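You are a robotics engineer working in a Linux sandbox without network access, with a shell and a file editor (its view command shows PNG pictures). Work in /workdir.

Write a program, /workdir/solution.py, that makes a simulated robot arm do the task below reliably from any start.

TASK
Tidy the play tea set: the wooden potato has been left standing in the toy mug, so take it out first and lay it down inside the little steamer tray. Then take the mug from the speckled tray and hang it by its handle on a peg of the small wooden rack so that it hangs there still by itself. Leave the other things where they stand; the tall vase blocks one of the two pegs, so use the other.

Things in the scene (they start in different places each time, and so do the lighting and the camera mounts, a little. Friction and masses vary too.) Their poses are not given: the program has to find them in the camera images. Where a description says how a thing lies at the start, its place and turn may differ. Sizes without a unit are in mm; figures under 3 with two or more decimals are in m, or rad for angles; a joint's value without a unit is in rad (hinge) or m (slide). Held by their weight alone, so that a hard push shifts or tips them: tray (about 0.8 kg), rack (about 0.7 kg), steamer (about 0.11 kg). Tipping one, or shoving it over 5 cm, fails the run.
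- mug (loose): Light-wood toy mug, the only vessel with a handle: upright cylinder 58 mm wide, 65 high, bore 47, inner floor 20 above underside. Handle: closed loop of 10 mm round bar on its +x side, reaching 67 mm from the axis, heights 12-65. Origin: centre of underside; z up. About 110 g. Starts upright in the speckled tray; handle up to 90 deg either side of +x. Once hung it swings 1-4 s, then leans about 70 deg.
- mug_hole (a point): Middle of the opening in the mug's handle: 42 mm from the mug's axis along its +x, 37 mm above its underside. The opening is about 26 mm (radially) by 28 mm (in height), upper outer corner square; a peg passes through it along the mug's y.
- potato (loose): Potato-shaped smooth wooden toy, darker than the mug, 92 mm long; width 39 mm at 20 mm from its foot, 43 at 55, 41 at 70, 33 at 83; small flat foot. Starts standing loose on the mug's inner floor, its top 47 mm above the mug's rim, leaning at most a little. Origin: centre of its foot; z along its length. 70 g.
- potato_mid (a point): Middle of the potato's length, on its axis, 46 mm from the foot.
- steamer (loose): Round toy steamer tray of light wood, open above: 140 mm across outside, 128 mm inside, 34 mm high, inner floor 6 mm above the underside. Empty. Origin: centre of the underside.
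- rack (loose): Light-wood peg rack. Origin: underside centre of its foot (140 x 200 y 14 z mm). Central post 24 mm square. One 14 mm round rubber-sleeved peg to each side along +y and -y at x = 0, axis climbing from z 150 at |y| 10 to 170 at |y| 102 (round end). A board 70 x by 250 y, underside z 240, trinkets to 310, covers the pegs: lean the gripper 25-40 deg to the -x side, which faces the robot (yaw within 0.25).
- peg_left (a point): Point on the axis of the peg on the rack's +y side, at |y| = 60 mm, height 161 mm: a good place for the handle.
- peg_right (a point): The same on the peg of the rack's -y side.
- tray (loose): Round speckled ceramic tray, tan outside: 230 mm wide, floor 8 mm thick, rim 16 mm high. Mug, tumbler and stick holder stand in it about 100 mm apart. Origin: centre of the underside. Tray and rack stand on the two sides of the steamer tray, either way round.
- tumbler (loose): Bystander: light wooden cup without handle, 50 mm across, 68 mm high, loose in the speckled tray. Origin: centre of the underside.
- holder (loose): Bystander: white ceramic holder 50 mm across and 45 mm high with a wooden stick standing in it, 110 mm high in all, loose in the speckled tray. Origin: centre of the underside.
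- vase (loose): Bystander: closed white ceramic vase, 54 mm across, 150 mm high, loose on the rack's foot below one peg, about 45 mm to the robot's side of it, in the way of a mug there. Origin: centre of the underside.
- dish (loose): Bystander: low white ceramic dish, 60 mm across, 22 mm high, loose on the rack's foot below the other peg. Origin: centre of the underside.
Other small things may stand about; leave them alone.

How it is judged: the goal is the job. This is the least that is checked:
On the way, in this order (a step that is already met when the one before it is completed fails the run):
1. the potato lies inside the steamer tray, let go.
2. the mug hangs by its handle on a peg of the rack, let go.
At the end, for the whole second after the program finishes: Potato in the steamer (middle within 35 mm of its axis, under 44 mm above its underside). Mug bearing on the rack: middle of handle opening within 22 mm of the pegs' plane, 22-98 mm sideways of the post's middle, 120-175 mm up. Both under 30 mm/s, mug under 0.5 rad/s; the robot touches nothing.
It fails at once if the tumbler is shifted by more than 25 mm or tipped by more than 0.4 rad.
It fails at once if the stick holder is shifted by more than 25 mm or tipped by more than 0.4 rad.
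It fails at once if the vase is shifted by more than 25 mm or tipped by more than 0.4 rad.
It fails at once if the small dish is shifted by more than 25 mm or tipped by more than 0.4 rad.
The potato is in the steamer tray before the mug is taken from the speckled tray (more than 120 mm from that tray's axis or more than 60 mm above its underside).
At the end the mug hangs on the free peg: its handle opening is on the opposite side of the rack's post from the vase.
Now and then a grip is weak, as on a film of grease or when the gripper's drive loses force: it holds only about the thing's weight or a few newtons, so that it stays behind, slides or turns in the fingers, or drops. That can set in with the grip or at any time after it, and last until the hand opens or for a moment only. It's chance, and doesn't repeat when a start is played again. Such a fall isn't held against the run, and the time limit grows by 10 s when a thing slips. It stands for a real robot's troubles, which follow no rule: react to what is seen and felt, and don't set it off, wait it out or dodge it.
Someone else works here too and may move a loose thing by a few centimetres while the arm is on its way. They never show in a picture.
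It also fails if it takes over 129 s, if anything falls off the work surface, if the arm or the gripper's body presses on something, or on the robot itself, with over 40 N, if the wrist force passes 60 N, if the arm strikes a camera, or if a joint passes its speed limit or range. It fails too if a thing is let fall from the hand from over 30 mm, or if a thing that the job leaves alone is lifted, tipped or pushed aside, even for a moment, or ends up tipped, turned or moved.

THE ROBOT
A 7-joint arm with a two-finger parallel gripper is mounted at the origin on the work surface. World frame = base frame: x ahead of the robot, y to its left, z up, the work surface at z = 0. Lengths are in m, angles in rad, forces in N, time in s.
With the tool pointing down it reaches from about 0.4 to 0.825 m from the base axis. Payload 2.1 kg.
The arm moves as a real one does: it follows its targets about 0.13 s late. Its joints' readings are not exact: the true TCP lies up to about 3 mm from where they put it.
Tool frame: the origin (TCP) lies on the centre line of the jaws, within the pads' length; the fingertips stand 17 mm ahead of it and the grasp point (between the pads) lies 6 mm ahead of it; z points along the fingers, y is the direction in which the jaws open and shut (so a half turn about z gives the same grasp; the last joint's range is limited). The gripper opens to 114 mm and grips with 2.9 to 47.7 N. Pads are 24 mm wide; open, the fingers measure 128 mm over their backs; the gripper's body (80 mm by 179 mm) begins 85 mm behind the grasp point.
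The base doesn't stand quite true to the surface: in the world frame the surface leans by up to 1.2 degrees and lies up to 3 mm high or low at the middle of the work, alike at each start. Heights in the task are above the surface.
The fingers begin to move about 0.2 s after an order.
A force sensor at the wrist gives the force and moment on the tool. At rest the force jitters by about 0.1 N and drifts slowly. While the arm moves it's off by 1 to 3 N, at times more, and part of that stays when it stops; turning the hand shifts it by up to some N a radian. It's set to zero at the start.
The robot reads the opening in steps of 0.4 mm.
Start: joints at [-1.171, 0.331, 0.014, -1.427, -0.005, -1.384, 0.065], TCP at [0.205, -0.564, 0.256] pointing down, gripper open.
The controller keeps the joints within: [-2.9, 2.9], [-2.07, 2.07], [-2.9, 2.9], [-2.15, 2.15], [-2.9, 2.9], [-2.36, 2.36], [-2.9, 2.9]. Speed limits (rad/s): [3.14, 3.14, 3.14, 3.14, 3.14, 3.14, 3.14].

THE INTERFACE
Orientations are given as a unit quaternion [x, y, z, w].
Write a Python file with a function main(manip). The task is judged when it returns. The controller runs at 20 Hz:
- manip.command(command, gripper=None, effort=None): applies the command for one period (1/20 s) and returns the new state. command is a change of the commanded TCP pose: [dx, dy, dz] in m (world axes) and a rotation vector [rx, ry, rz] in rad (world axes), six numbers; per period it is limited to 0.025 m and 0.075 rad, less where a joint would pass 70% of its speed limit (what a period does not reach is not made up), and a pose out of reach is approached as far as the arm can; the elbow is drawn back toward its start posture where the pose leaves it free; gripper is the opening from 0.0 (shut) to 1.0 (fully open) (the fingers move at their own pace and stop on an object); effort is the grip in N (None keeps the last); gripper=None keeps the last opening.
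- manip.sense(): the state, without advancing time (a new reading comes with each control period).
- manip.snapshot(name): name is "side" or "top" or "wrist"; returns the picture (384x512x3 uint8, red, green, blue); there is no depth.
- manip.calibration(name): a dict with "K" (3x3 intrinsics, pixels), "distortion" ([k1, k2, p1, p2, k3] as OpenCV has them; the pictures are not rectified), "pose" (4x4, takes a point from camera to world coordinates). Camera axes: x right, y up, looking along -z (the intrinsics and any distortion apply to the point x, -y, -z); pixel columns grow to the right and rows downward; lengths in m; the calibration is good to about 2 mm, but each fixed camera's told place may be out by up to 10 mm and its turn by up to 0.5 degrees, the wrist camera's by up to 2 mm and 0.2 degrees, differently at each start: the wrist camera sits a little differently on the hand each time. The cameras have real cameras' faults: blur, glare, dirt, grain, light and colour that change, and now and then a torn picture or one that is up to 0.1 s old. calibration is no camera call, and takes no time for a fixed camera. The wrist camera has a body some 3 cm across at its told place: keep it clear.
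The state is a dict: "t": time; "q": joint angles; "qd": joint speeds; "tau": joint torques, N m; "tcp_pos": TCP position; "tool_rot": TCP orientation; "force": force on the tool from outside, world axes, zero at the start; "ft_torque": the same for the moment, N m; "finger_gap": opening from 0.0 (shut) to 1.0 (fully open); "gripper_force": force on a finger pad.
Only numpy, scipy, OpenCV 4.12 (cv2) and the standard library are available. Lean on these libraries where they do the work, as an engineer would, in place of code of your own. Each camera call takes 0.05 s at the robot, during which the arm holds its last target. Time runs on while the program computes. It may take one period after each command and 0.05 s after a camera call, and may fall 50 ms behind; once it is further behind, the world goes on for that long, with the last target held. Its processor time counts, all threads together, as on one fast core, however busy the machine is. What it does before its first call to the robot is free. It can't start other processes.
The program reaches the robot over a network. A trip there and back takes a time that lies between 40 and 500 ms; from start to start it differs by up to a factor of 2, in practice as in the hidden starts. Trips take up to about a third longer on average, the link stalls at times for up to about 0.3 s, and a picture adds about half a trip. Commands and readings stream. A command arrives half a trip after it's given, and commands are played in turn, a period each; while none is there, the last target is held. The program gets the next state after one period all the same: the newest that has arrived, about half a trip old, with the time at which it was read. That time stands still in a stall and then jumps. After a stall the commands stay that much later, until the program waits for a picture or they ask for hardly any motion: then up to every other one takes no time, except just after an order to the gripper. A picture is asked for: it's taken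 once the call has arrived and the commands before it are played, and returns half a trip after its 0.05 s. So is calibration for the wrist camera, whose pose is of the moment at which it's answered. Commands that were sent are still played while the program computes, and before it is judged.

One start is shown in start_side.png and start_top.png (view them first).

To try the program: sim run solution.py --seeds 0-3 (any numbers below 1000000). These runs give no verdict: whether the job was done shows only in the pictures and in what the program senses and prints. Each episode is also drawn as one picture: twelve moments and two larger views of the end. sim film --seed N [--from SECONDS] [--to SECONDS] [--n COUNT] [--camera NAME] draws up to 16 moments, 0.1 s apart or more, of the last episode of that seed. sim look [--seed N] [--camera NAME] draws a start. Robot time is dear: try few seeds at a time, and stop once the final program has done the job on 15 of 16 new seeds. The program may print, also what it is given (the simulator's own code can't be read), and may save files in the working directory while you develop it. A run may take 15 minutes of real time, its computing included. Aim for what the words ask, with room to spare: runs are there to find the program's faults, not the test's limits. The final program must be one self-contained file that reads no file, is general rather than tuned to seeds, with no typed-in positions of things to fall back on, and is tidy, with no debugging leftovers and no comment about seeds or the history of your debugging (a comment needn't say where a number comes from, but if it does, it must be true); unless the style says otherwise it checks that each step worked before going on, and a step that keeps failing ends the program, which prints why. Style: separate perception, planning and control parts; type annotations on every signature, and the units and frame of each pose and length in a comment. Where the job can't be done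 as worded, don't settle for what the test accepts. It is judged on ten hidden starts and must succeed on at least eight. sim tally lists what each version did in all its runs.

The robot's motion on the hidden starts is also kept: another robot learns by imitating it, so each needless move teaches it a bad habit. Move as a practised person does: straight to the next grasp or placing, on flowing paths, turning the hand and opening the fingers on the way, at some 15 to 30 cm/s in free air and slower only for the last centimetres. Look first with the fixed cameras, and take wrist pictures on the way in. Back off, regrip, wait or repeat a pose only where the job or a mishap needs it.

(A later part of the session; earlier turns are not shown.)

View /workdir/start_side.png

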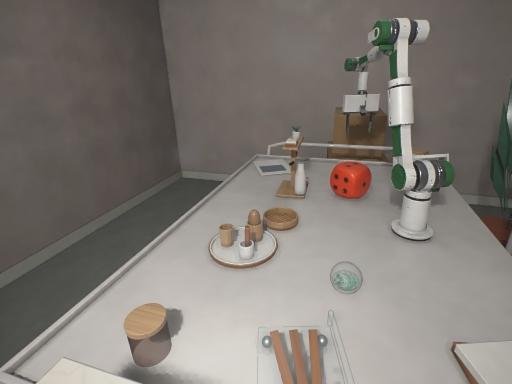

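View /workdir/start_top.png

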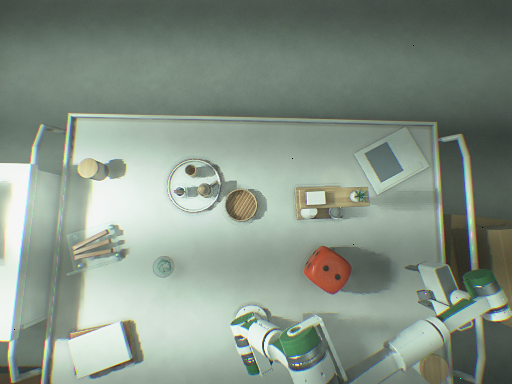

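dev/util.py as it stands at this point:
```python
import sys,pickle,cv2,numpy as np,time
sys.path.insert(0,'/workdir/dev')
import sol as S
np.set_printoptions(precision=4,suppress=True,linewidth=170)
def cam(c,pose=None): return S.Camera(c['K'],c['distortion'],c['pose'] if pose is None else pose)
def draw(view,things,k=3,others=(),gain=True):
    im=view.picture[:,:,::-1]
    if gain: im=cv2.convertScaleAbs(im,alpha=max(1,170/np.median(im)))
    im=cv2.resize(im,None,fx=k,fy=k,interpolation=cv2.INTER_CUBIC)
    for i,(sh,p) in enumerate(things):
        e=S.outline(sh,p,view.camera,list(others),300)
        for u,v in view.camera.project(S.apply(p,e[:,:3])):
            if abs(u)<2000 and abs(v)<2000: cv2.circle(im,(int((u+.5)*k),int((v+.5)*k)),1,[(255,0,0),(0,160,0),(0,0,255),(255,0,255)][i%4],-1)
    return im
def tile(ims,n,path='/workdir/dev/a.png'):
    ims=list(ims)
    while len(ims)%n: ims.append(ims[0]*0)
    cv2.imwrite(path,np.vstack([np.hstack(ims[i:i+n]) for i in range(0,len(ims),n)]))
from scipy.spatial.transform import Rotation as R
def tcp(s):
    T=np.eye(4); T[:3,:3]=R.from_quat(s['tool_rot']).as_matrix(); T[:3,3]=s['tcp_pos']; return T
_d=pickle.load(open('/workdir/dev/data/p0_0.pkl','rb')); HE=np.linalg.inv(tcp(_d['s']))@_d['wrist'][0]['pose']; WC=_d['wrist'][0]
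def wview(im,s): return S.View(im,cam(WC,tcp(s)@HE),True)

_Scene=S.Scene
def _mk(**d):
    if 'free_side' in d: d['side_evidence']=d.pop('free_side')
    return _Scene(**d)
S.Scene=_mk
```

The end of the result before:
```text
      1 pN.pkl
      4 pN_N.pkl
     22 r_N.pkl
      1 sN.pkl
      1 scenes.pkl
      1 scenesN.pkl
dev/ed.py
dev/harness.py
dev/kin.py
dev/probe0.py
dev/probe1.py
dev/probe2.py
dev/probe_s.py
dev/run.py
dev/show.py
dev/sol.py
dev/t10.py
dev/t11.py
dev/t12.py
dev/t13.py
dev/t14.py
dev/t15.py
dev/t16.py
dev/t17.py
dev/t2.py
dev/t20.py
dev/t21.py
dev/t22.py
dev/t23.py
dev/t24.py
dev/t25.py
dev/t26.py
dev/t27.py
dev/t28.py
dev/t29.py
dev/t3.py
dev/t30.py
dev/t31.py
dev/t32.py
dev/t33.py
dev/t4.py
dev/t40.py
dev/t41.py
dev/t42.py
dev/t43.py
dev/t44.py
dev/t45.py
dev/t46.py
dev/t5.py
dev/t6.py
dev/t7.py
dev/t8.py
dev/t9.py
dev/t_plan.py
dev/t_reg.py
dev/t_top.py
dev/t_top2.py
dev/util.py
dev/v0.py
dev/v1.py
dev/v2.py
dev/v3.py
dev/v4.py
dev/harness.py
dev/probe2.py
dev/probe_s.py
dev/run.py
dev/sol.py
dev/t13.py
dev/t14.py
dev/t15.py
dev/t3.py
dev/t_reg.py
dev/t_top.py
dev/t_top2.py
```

```bash
cd /workdir; cat dev/t_top2.py | head -30; ls -la dev/data/p*.pkl; cat dev/probe2.py | tail -20
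```

```text
from util import *
D=pickle.load(open('dev/data/p0_1.pkl','rb')); c=D['top'][0]; ims=[]
sides=dict(zip((3,4,9,10,13,14,20,22,25,37,39,58,65,73,76,79),[l.split()[1] for l in open('/tmp/side.txt')])); T=[]
for i,d,pose in pickle.load(open('dev/data/scenes2.pkl','rb')):
    t=time.process_time(); v=S.View(cv2.imread(f'pics/look_{i+3}.png')[:,:,::-1].copy(),cam(c,pose),False); sc,lo=S.survey(v); e=S.vase_evidence(v,sc.rack,0); T.append(time.process_time()-t)
    ch=max(np.abs(getattr(sc,n)-d[n])[:2,3].max() for n in('tray','steamer','mug','rack'))
    if ch>.005 or i in sides or np.sign(e)!=d['free_side']:
        se=S.side_vase_evidence(S.View(cv2.imread(sides[i])[:,:,::-1].copy(),cam(D['side'][0]),False),sc,.1) if i in sides else 0
        print(i,'score',round(lo,2),'top',round(e,2),'side',round(se,2),'change',round(ch,3))
print(np.mean(T))
-rw-r--r-- 1 agent agent 1771457 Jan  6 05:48 dev/data/p0_0.pkl
-rw-r--r-- 1 agent agent 1771457 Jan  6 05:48 dev/data/p0_1.pkl
-rw-r--r-- 1 agent agent 6393658 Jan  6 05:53 dev/data/p1_0.pkl
-rw-r--r-- 1 agent agent 6078802 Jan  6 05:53 dev/data/p1_1.pkl
-rw-r--r-- 1 agent agent 4154155 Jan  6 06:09 dev/data/p2.pkl
    def at(x,y,z,yaw=None,lean=0): return shift(x,y,z)@attitude(np.arctan2(y,x) if yaw is None else yaw,lean)
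    def snap(tag):
        r.hold(.25); im=m.snapshot('wrist'); pics.append((tag,im,m.sense())); print(tag,m.sense()['tcp_pos']-r.hand[:3,3],m.sense()['q'])
    def touch(x,y,legs):
        r.move([*legs,(at(x,y,.12),FAST),(at(x,y,.034),BRISK)],0.0); r.hold(.6); f0=r.state['force'][2]; tr=[]
        for i in range(90):
            r.step(raised(r.hand,-0.0004)); tr.append((r.state['tcp_pos'][2],r.state['force'][2]-f0))
            if tr[-1][1]>3: break
        p=r.state['tcp_pos']; print('touch',p,np.array(tr[-8:]).T)
        for i in range(5): r.step(raised(r.hand,0.001))
        r.move([(at(x,y,.12),BRISK)])
    touch(.58,-.36,[(at(.5,-.42,.25),FAST)])
    for i,(dx,dy,z,yaw,lean) in enumerate([(0,-.05,.2,1.5,.7),(.04,-.04,.17,2.3,.7),(0,0,.155,1.02,0),(0.03,.05,.17,-1.3,.6)]):
        r.move([(raised(r.hand,.05 if i==0 else 0.001),FAST),(at(.605+dx,-.165+dy,z,yaw,lean),FAST)],0.1); snap(f'mug{i}')
    touch(.74,.05,[(at(.7,-.03,.2),FAST)])
    touch(.41,-0.06,[(at(.55,0,.15),FAST)])
    r.move([(at(.43,.15,.2,0,0),FAST),(at(.5,.42,.16,-.25,.65),FAST)],.1); snap('rack0')
    r.move([(at(.53,.44,.15,-.25,.65),FAST)]); snap('rack1')
    touch(.48,.48,[])
    pickle.dump(dict(log=log,pics=pics),open('/workdir/dev/data/p2.pkl','wb'))
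```

```bash
cd /workdir; time sim look --seed 202 --camera top; ls pics | grep -c look; python3 - <<'E'
import cv2,glob,os,pickle,numpy as np
f=max(glob.glob('pics/look_*'),key=os.path.getmtime); im=cv2.imread(f); L=pickle.load(open('dev/data/r_44656.pkl','rb'))['pics'][0][1]
print(f,im.shape,np.median(im),np.median(L),im[260:280,300:340].std(),L[260:280,300:340].std())
E
```

```text
picture: /workdir/pics/look_101.png
101
pics/look_101.png (384, 512, 3) 79.0 79.0 6.687648116220596 6.65296142027911

real	0m0.961s
user	0m0.041s
sys	0m0.012s
```

```bash
cd /workdir; mkdir -p dev/tops; for s in $(seq 1000 1159); do f=$(sim look --seed $s --camera top | awk '{print $2}'); mv $f dev/tops/$s.png; done; cp pics/look_101.png dev/tops/202.png; for i in $(seq 2 81); do cp pics/look_$((i+3)).png dev/tops/$i.png; done; ls dev/tops | wc -l
cat > dev/t47.py <<'E'
from util import *
from sol import *
import glob
c=pickle.load(open('dev/data/p0_1.pkl','rb'))['top'][0]
for f in sorted(glob.glob('dev/tops/*'))[int(sys.argv[1])::4]:
    top=View(cv2.imread(f)[:,:,::-1].copy(),cam(c),False); centre, places = standing(*WORK_CENTRE), grid(*WORK_REACH, 0.007)
    st=survey_steamer(top); dist=lambda p:np.linalg.norm(centre[:3,3]+places-p[:3,3],axis=1)
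    def two(shape,starts,spread):
        fs=sorted([fit(top,shape,p,spread,capture=2) for p in starts],key=lambda s:-s.score)
        o=[g.score for g in fs if np.linalg.norm((g.pose-fs[0].pose)[:3,3])>.1]; return fs[0],(o or [0])[0]
    t0,t0b=two(TRAY,search(top,TRAY,[centre],places,1,keep=4),ROUND_SPREAD)
    r,rb=two(RACK,search(top,RACK_FRAME,turns_of(centre,np.arange(-0.27,0.28,0.09)),on_wood(top,apply(centre,0.25*Z),places[dist(st.pose)>.14]),1,keep=16),TURNED_SPREAD)
    t1,t1b=two(TRAY,search(top,TRAY,[centre],places[(dist(st.pose)>.17)&(dist(r.pose)>.28)],1,keep=4),ROUND_SPREAD)
    d=lambda a,b:np.linalg.norm((a.pose-b.pose)[:3,3])
    print(f[9:-4],*[f'{x:.3f}' for x in (st.score,t0.score,t0b,r.score,rb,t1.score,t1b,d(t0,t1),d(st,t1),d(st,r),d(r,t1))],flush=True)
E
for k in 0 1 2 3; do python3 dev/t47.py $k > /tmp/o$k.txt 2>&1 & done; wait; cat /tmp/o?.txt > /tmp/all.txt; python3 - <<'E'
import numpy as np
np.set_printoptions(precision=3,suppress=True,linewidth=170)
A=np.loadtxt('/tmp/all.txt'); print(A.shape)
print('cols: seed steamer tray0 2nd rack 2nd tray1 2nd d01 d(st,tray) d(st,rack) d(rack,tray)'); print(np.percentile(A,[0,2,50,98,100],axis=0))
for n,(a,b) in dict(tray0=(2,3),rack=(4,5),tray1=(6,7)).items():
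    r=A[:,b]/A[:,a]; print(n); print(A[np.argsort(-r)[:5]])
E
```

```text
241
(241, 12)
cols: seed steamer tray0 2nd rack 2nd tray1 2nd d01 d(st,tray) d(st,rack) d(rack,tray)
[[   2.       0.223    0.218    0.       0.139    0.       0.198    0.       0.       0.198    0.141    0.255]
 [   6.8      0.574    0.294    0.194    0.301    0.071    0.287    0.       0.       0.201    0.188    0.297]
 [1039.       0.875    0.67     0.338    0.548    0.159    0.668    0.217    0.       0.224    0.255    0.451]
 [1154.2      0.911    0.756    0.442    0.657    0.287    0.756    0.3      0.005    0.255    0.399    0.594]
 [1159.       0.923    0.79     0.458    0.681    0.316    0.79     0.349    0.177    0.471    0.433    0.63 ]]
tray0
[[1030.       0.632    0.218    0.208    0.4      0.106    0.218    0.117    0.       0.24     0.206    0.437]
 [  69.       0.662    0.335    0.301    0.372    0.148    0.344    0.134    0.       0.211    0.284    0.401]
 [1005.       0.597    0.225    0.198    0.314    0.106    0.198    0.103    0.177    0.223    0.246    0.406]
 [ 202.       0.7      0.28     0.235    0.462    0.14     0.28     0.169    0.       0.206    0.227    0.422]
 [1054.       0.628    0.279    0.232    0.311    0.139    0.279    0.155    0.001    0.224    0.239    0.45 ]]
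rack
[[1037.       0.271    0.551    0.322    0.139    0.13     0.551    0.213    0.       0.439    0.172    0.61 ]
 [1116.       0.899    0.658    0.314    0.459    0.287    0.658    0.285    0.       0.21     0.317    0.454]
 [1026.       0.666    0.358    0.195    0.302    0.188    0.352    0.103    0.001    0.224    0.26     0.33 ]
 [1147.       0.746    0.499    0.341    0.354    0.196    0.499    0.101    0.       0.22     0.228    0.326]
 [  23.       0.892    0.744    0.305    0.531    0.281    0.736    0.219    0.001    0.208    0.219    0.371]]
tray1
[[  65.       0.569    0.248    0.191    0.317    0.101    0.248    0.169    0.       0.252    0.39     0.589]
 [ 202.       0.7      0.28     0.235    0.462    0.14     0.28     0.169    0.       0.206    0.227    0.422]
 [1108.       0.709    0.302    0.211    0.351    0.136    0.302    0.172    0.       0.247    0.367    0.522]
 [1054.       0.628    0.279    0.232    0.311    0.139    0.279    0.155    0.001    0.224    0.239    0.45 ]
 [1117.       0.653    0.344    0.186    0.298    0.105    0.34     0.186    0.002    0.247    0.295    0.494]]
```

```bash
cd /workdir; python3 - <<'E'
import numpy as np,cv2
np.set_printoptions(precision=3,suppress=True,linewidth=170)
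A=np.loadtxt('/tmp/all.txt')
print(A[np.argsort(A[:,1])[:6]]); print(A[np.argsort(A[:,4])[:6]]); print(A[A[:,8]>.004]); print(A[np.argsort(A[:,11])[:6]]); print(A[np.argsort(-A[:,9])[:5]])
ids=[int(x) for x in A[np.argsort(A[:,1])[:4],0]]+[1005,int(A[np.argmin(A[:,11]),0])]; print(ids)
ims=[cv2.resize(cv2.imread(f'dev/tops/{i}.png')[120:300,130:400],None,fx=2.3,fy=2.3,interpolation=cv2.INTER_CUBIC) for i in ids]
cv2.imwrite('dev/a.png',np.vstack([np.hstack(ims[i:i+2]) for i in (0,2,4)]))
E
```

View /workdir/dev/a.png

```text
[[1152.       0.223    0.344    0.201    0.187    0.084    0.349    0.148    0.001    0.471    0.141    0.334]
 [1037.       0.271    0.551    0.322    0.139    0.13     0.551    0.213    0.       0.439    0.172    0.61 ]
 [  76.       0.452    0.31     0.209    0.271    0.097    0.314    0.115    0.       0.23     0.216    0.389]
 [  22.       0.472    0.682    0.322    0.594    0.146    0.682    0.161    0.       0.218    0.297    0.412]
 [  65.       0.569    0.248    0.191    0.317    0.101    0.248    0.169    0.       0.252    0.39     0.589]
 [1027.       0.575    0.342    0.22     0.273    0.072    0.342    0.151    0.       0.214    0.299    0.507]]
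[[1037.       0.271    0.551    0.322    0.139    0.13     0.551    0.213    0.       0.439    0.172    0.61 ]
 [1152.       0.223    0.344    0.201    0.187    0.084    0.349    0.148    0.001    0.471    0.141    0.334]
 [  76.       0.452    0.31     0.209    0.271    0.097    0.314    0.115    0.       0.23     0.216    0.389]
 [1027.       0.575    0.342    0.22     0.273    0.072    0.342    0.151    0.       0.214    0.299    0.507]
 [1117.       0.653    0.344    0.186    0.298    0.105    0.34     0.186    0.002    0.247    0.295    0.494]
 [1026.       0.666    0.358    0.195    0.302    0.188    0.352    0.103    0.001    0.224    0.26     0.33 ]]
[[1067.       0.869    0.686    0.313    0.519    0.21     0.688    0.224    0.005    0.249    0.375    0.586]
 [1079.       0.863    0.58     0.294    0.571    0.201    0.595    0.233    0.005    0.233    0.259    0.351]
 [1114.       0.849    0.617    0.33     0.563    0.172    0.62     0.       0.013    0.239    0.229    0.463]
 [1134.       0.911    0.769    0.396    0.566    0.265    0.763    0.217    0.005    0.239    0.291    0.457]
 [  24.       0.905    0.725    0.34     0.568    0.167    0.708    0.188    0.005    0.211    0.226    0.412]
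 [1032.       0.874    0.632    0.282    0.483    0.179    0.61     0.212    0.005    0.218    0.211    0.421]
 [1048.       0.84     0.544    0.373    0.505    0.118    0.524    0.202    0.005    0.231    0.306    0.477]
 [1005.       0.597    0.225    0.198    0.314    0.106    0.198    0.103    0.177    0.223    0.246    0.406]
 [  51.       0.893    0.684    0.404    0.575    0.066    0.664    0.218    0.005    0.221    0.261    0.299]
 [  45.       0.902    0.628    0.346    0.558    0.141    0.648    0.246    0.011    0.215    0.331    0.523]]
[[1159.       0.888    0.682    0.377    0.495    0.076    0.664    0.188    0.004    0.246    0.21     0.255]
 [1145.       0.853    0.682    0.32     0.62     0.074    0.692    0.203    0.002    0.218    0.188    0.267]
 [1015.       0.882    0.639    0.245    0.512    0.072    0.645    0.193    0.001    0.236    0.185    0.269]
 [1000.       0.856    0.656    0.243    0.547    0.16     0.656    0.161    0.       0.212    0.181    0.29 ]
 [1046.       0.903    0.751    0.359    0.635    0.126    0.751    0.215    0.       0.223    0.197    0.291]
 [  51.       0.893    0.684    0.404    0.575    0.066    0.664    0.218    0.005    0.221    0.261    0.299]]
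[[1152.       0.223    0.344    0.201    0.187    0.084    0.349    0.148    0.001    0.471    0.141    0.334]
 [1037.       0.271    0.551    0.322    0.139    0.13     0.551    0.213    0.       0.439    0.172    0.61 ]
 [1031.       0.825    0.56     0.282    0.599    0.208    0.56     0.198    0.       0.264    0.23     0.399]
 [  64.       0.901    0.777    0.358    0.603    0.119    0.777    0.238    0.       0.259    0.206    0.315]
 [  49.       0.904    0.696    0.403    0.581    0.146    0.706    0.263    0.       0.256    0.263    0.477]]
[1152, 1037, 76, 22, 1005, 1159]
```

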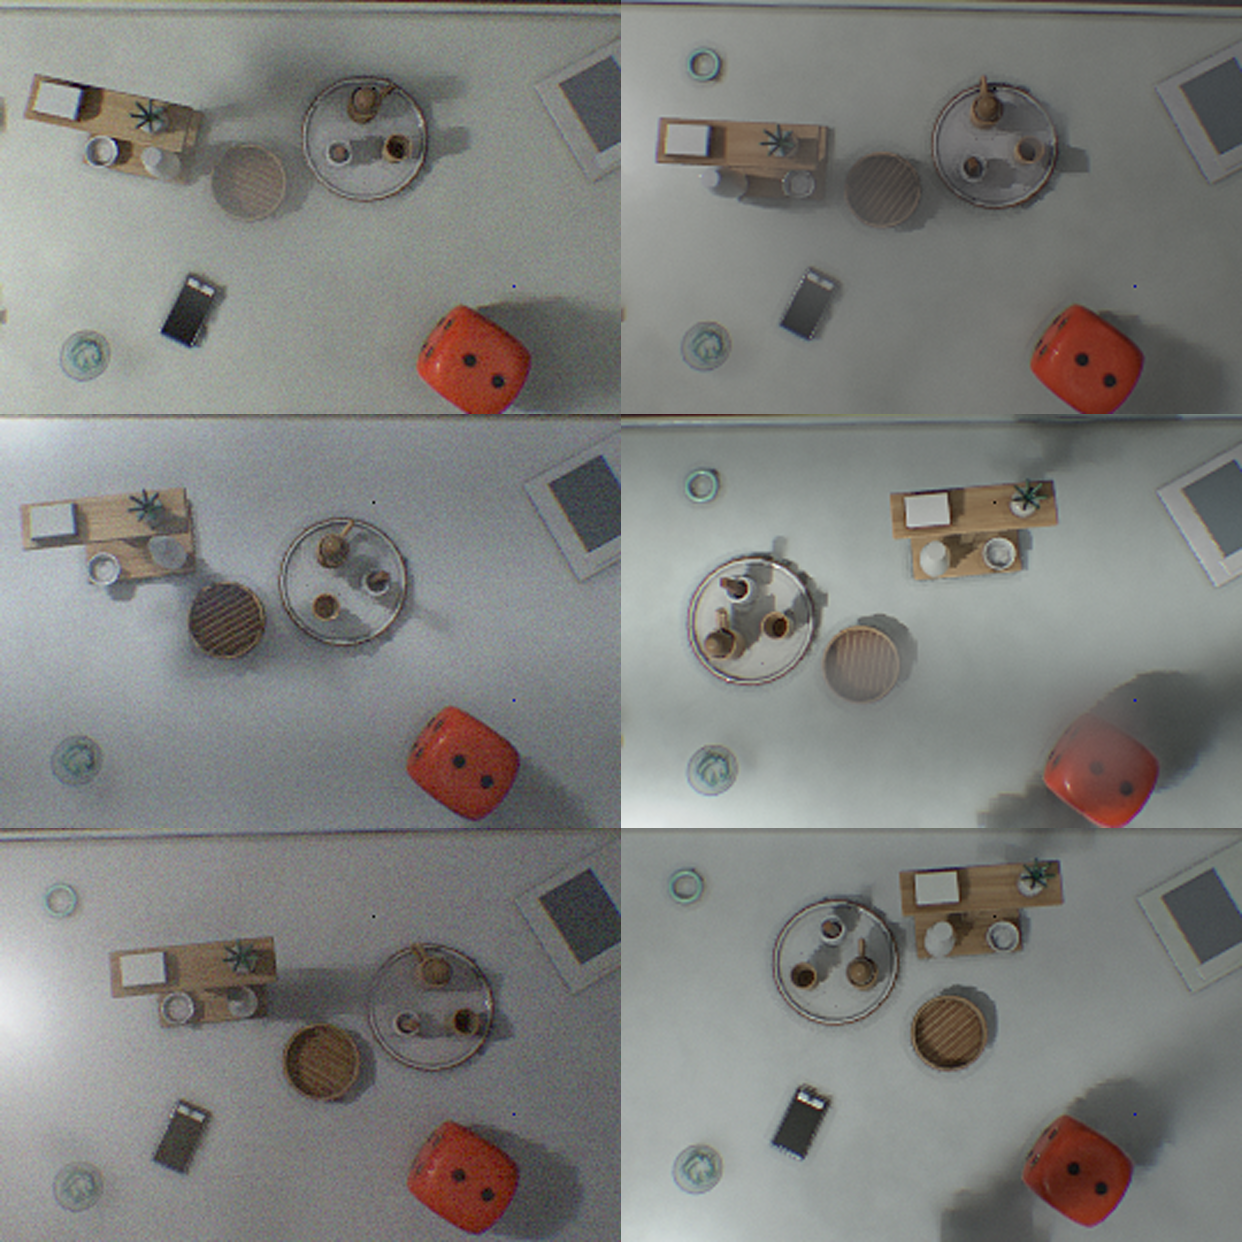

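```bash
cd /workdir; cat > dev/t48.py <<'E'
from util import *
from sol import *
import glob
c=pickle.load(open('dev/data/p0_1.pkl','rb'))['top'][0]
fs=[(f[9:-4],cv2.imread(f)[:,:,::-1].copy()) for f in sorted(glob.glob('dev/tops/*'))]+[(str(2020+k),p[1]) for k,p in enumerate(pickle.load(open('dev/data/r_44656.pkl','rb'))['pics'][:3])]
for f,im in fs[int(sys.argv[1])::4]:
    top=View(im,cam(c),False); centre, places = standing(*WORK_CENTRE), grid(*WORK_REACH, 0.006)
    def away(*taken):
        p=places
        for s,r in taken: p=p[np.linalg.norm(centre[:3,3]+p-s.pose[:3,3],axis=1)>r]
        return p
    def two(shape,starts,spread):
        fs=sorted([fit(top,shape,p,spread,capture=2) for p in starts],key=lambda s:-s.score)
        o=[g.score for g in fs if np.linalg.norm((g.pose-fs[0].pose)[:3,3])>.05]; return fs[0],(o or [0])[0]
    r,rb=two(RACK,search(top,RACK_FRAME,turns_of(centre,np.arange(-0.27,0.28,0.09)),on_wood(top,apply(centre,0.25*Z),grid(*WORK_REACH, 0.007)),1,keep=14),TURNED_SPREAD)
    def steam(*t):
        p=away((r,.16),*t); p=p[RACK_BULK.distance(apply(inverse(r.pose),top.camera.at_height(top.camera.project(centre[:3,3]+p),0.245)))>0.03]
        return two(STEAMER,search(top,STEAMER,[centre],p,1,keep=4),ROUND_SPREAD)
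    tr=lambda *t: two(TRAY,search(top,TRAY,[centre],away((r,.23),*t),1,keep=4),ROUND_SPREAD)
    sa,sa2=steam(); ta,ta2=tr((sa,.18)); tb,tb2=tr(); sb,sb2=steam((tb,.18))
    d=lambda a,b:np.linalg.norm((a.pose-b.pose)[:3,3])
    print(f,*[f'{x:.3f}' for x in (r.score,rb,sa.score,sa2,ta.score,ta2,tb.score,tb2,sb.score,sb2,d(sa,sb),d(ta,tb),d(sa,ta),d(sa,r))],flush=True)
E
for k in 0 1 2 3; do python3 dev/t48.py $k > /tmp/o$k.txt 2>&1 & done; wait; cat /tmp/o?.txt > /tmp/all2.txt; python3 - <<'E'
import numpy as np
np.set_printoptions(precision=3,suppress=True,linewidth=170)
A=np.loadtxt('/tmp/all2.txt'); print(A.shape)
print('cols: seed rack 2nd | stA 2nd trayA 2nd | trayB 2nd stB 2nd | dst dtray d(st,tray) d(st,rack)'); print(np.percentile(A,[0,2,50,98,100],axis=0))
for n,(a,b) in dict(rack=(1,2),stA=(3,4),trA=(5,6),trB=(7,8),stB=(9,10)).items():
    r=A[:,b]/A[:,a]; print(n); print(A[np.argsort(-r)[:4]])
print('differ'); print(A[(A[:,11]>.01)|(A[:,12]>.01)])
E
```

```text
(244, 15)
cols: seed rack 2nd | stA 2nd trayA 2nd | trayB 2nd stB 2nd | dst dtray d(st,tray) d(st,rack)
[[   2.       0.273    0.       0.162    0.       0.199    0.123    0.225    0.125    0.074    0.       0.       0.       0.199    0.182]
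 [   6.86     0.303    0.       0.574    0.       0.283    0.133    0.285    0.159    0.469    0.       0.       0.       0.201    0.194]
 [1040.5      0.549    0.211    0.875    0.192    0.669    0.23     0.667    0.288    0.875    0.083    0.       0.       0.224    0.254]
 [1157.14     0.657    0.339    0.911    0.31     0.762    0.321    0.765    0.422    0.911    0.167    0.001    0.007    0.253    0.399]
 [2022.       0.681    0.459    0.923    0.412    0.788    0.376    0.788    0.462    0.923    0.193    0.278    0.204    0.257    0.433]]
rack
[[1147.       0.351    0.267    0.747    0.193    0.494    0.157    0.494    0.157    0.746    0.065    0.       0.       0.219    0.228]
 [1038.       0.585    0.421    0.895    0.15     0.726    0.266    0.726    0.266    0.895    0.097    0.       0.001    0.229    0.194]
 [1026.       0.301    0.204    0.678    0.       0.361    0.134    0.365    0.175    0.678    0.       0.       0.002    0.223    0.261]
 [1076.       0.681    0.459    0.893    0.169    0.665    0.223    0.667    0.315    0.893    0.105    0.       0.001    0.215    0.209]]
stA
[[1152.       0.303    0.156    0.162    0.142    0.344    0.15     0.344    0.144    0.162    0.064    0.       0.       0.232    0.217]
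 [  22.       0.592    0.314    0.472    0.274    0.688    0.185    0.688    0.207    0.472    0.066    0.       0.       0.218    0.297]
 [1098.       0.611    0.202    0.909    0.412    0.722    0.22     0.717    0.406    0.909    0.091    0.       0.002    0.218    0.273]
 [  80.       0.569    0.202    0.875    0.36     0.683    0.234    0.682    0.353    0.875    0.088    0.       0.002    0.227    0.416]]
trA
[[2021.       0.462    0.234    0.677    0.       0.262    0.175    0.262    0.208    0.677    0.102    0.       0.       0.207    0.226]
 [  65.       0.317    0.099    0.569    0.099    0.247    0.16     0.247    0.198    0.569    0.03     0.       0.       0.252    0.39 ]
 [1005.       0.313    0.106    0.597    0.074    0.199    0.126    0.249    0.199    0.074    0.06     0.219    0.177    0.223    0.246]
 [ 202.       0.463    0.18     0.7      0.       0.287    0.179    0.287    0.221    0.7      0.081    0.       0.       0.206    0.228]]
trB
[[1030.       0.4      0.       0.632    0.109    0.208    0.126    0.225    0.208    0.109    0.037    0.278    0.204    0.24     0.206]
 [1103.       0.398    0.158    0.631    0.121    0.286    0.168    0.292    0.255    0.639    0.075    0.       0.002    0.218    0.27 ]
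 [1054.       0.311    0.19     0.628    0.137    0.285    0.155    0.285    0.24     0.628    0.063    0.       0.       0.224    0.239]
 [1094.       0.302    0.092    0.667    0.093    0.336    0.16     0.337    0.273    0.667    0.07     0.001    0.       0.213    0.244]]
stB
[[1005.       0.313    0.106    0.597    0.074    0.199    0.126    0.249    0.199    0.074    0.06     0.219    0.177    0.223    0.246]
 [1152.       0.303    0.156    0.162    0.142    0.344    0.15     0.344    0.144    0.162    0.064    0.       0.       0.232    0.217]
 [1030.       0.4      0.       0.632    0.109    0.208    0.126    0.225    0.208    0.109    0.037    0.278    0.204    0.24     0.206]
 [1158.       0.525    0.294    0.861    0.193    0.698    0.228    0.698    0.332    0.861    0.193    0.       0.       0.214    0.371]]
differ
[[1130.       0.544    0.238    0.904    0.232    0.629    0.282    0.618    0.324    0.895    0.073    0.       0.011    0.215    0.386]
 [1005.       0.313    0.106    0.597    0.074    0.199    0.126    0.249    0.199    0.074    0.06     0.219    0.177    0.223    0.246]
 [1030.       0.4      0.       0.632    0.109    0.208    0.126    0.225    0.208    0.109    0.037    0.278    0.204    0.24     0.206]]
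```

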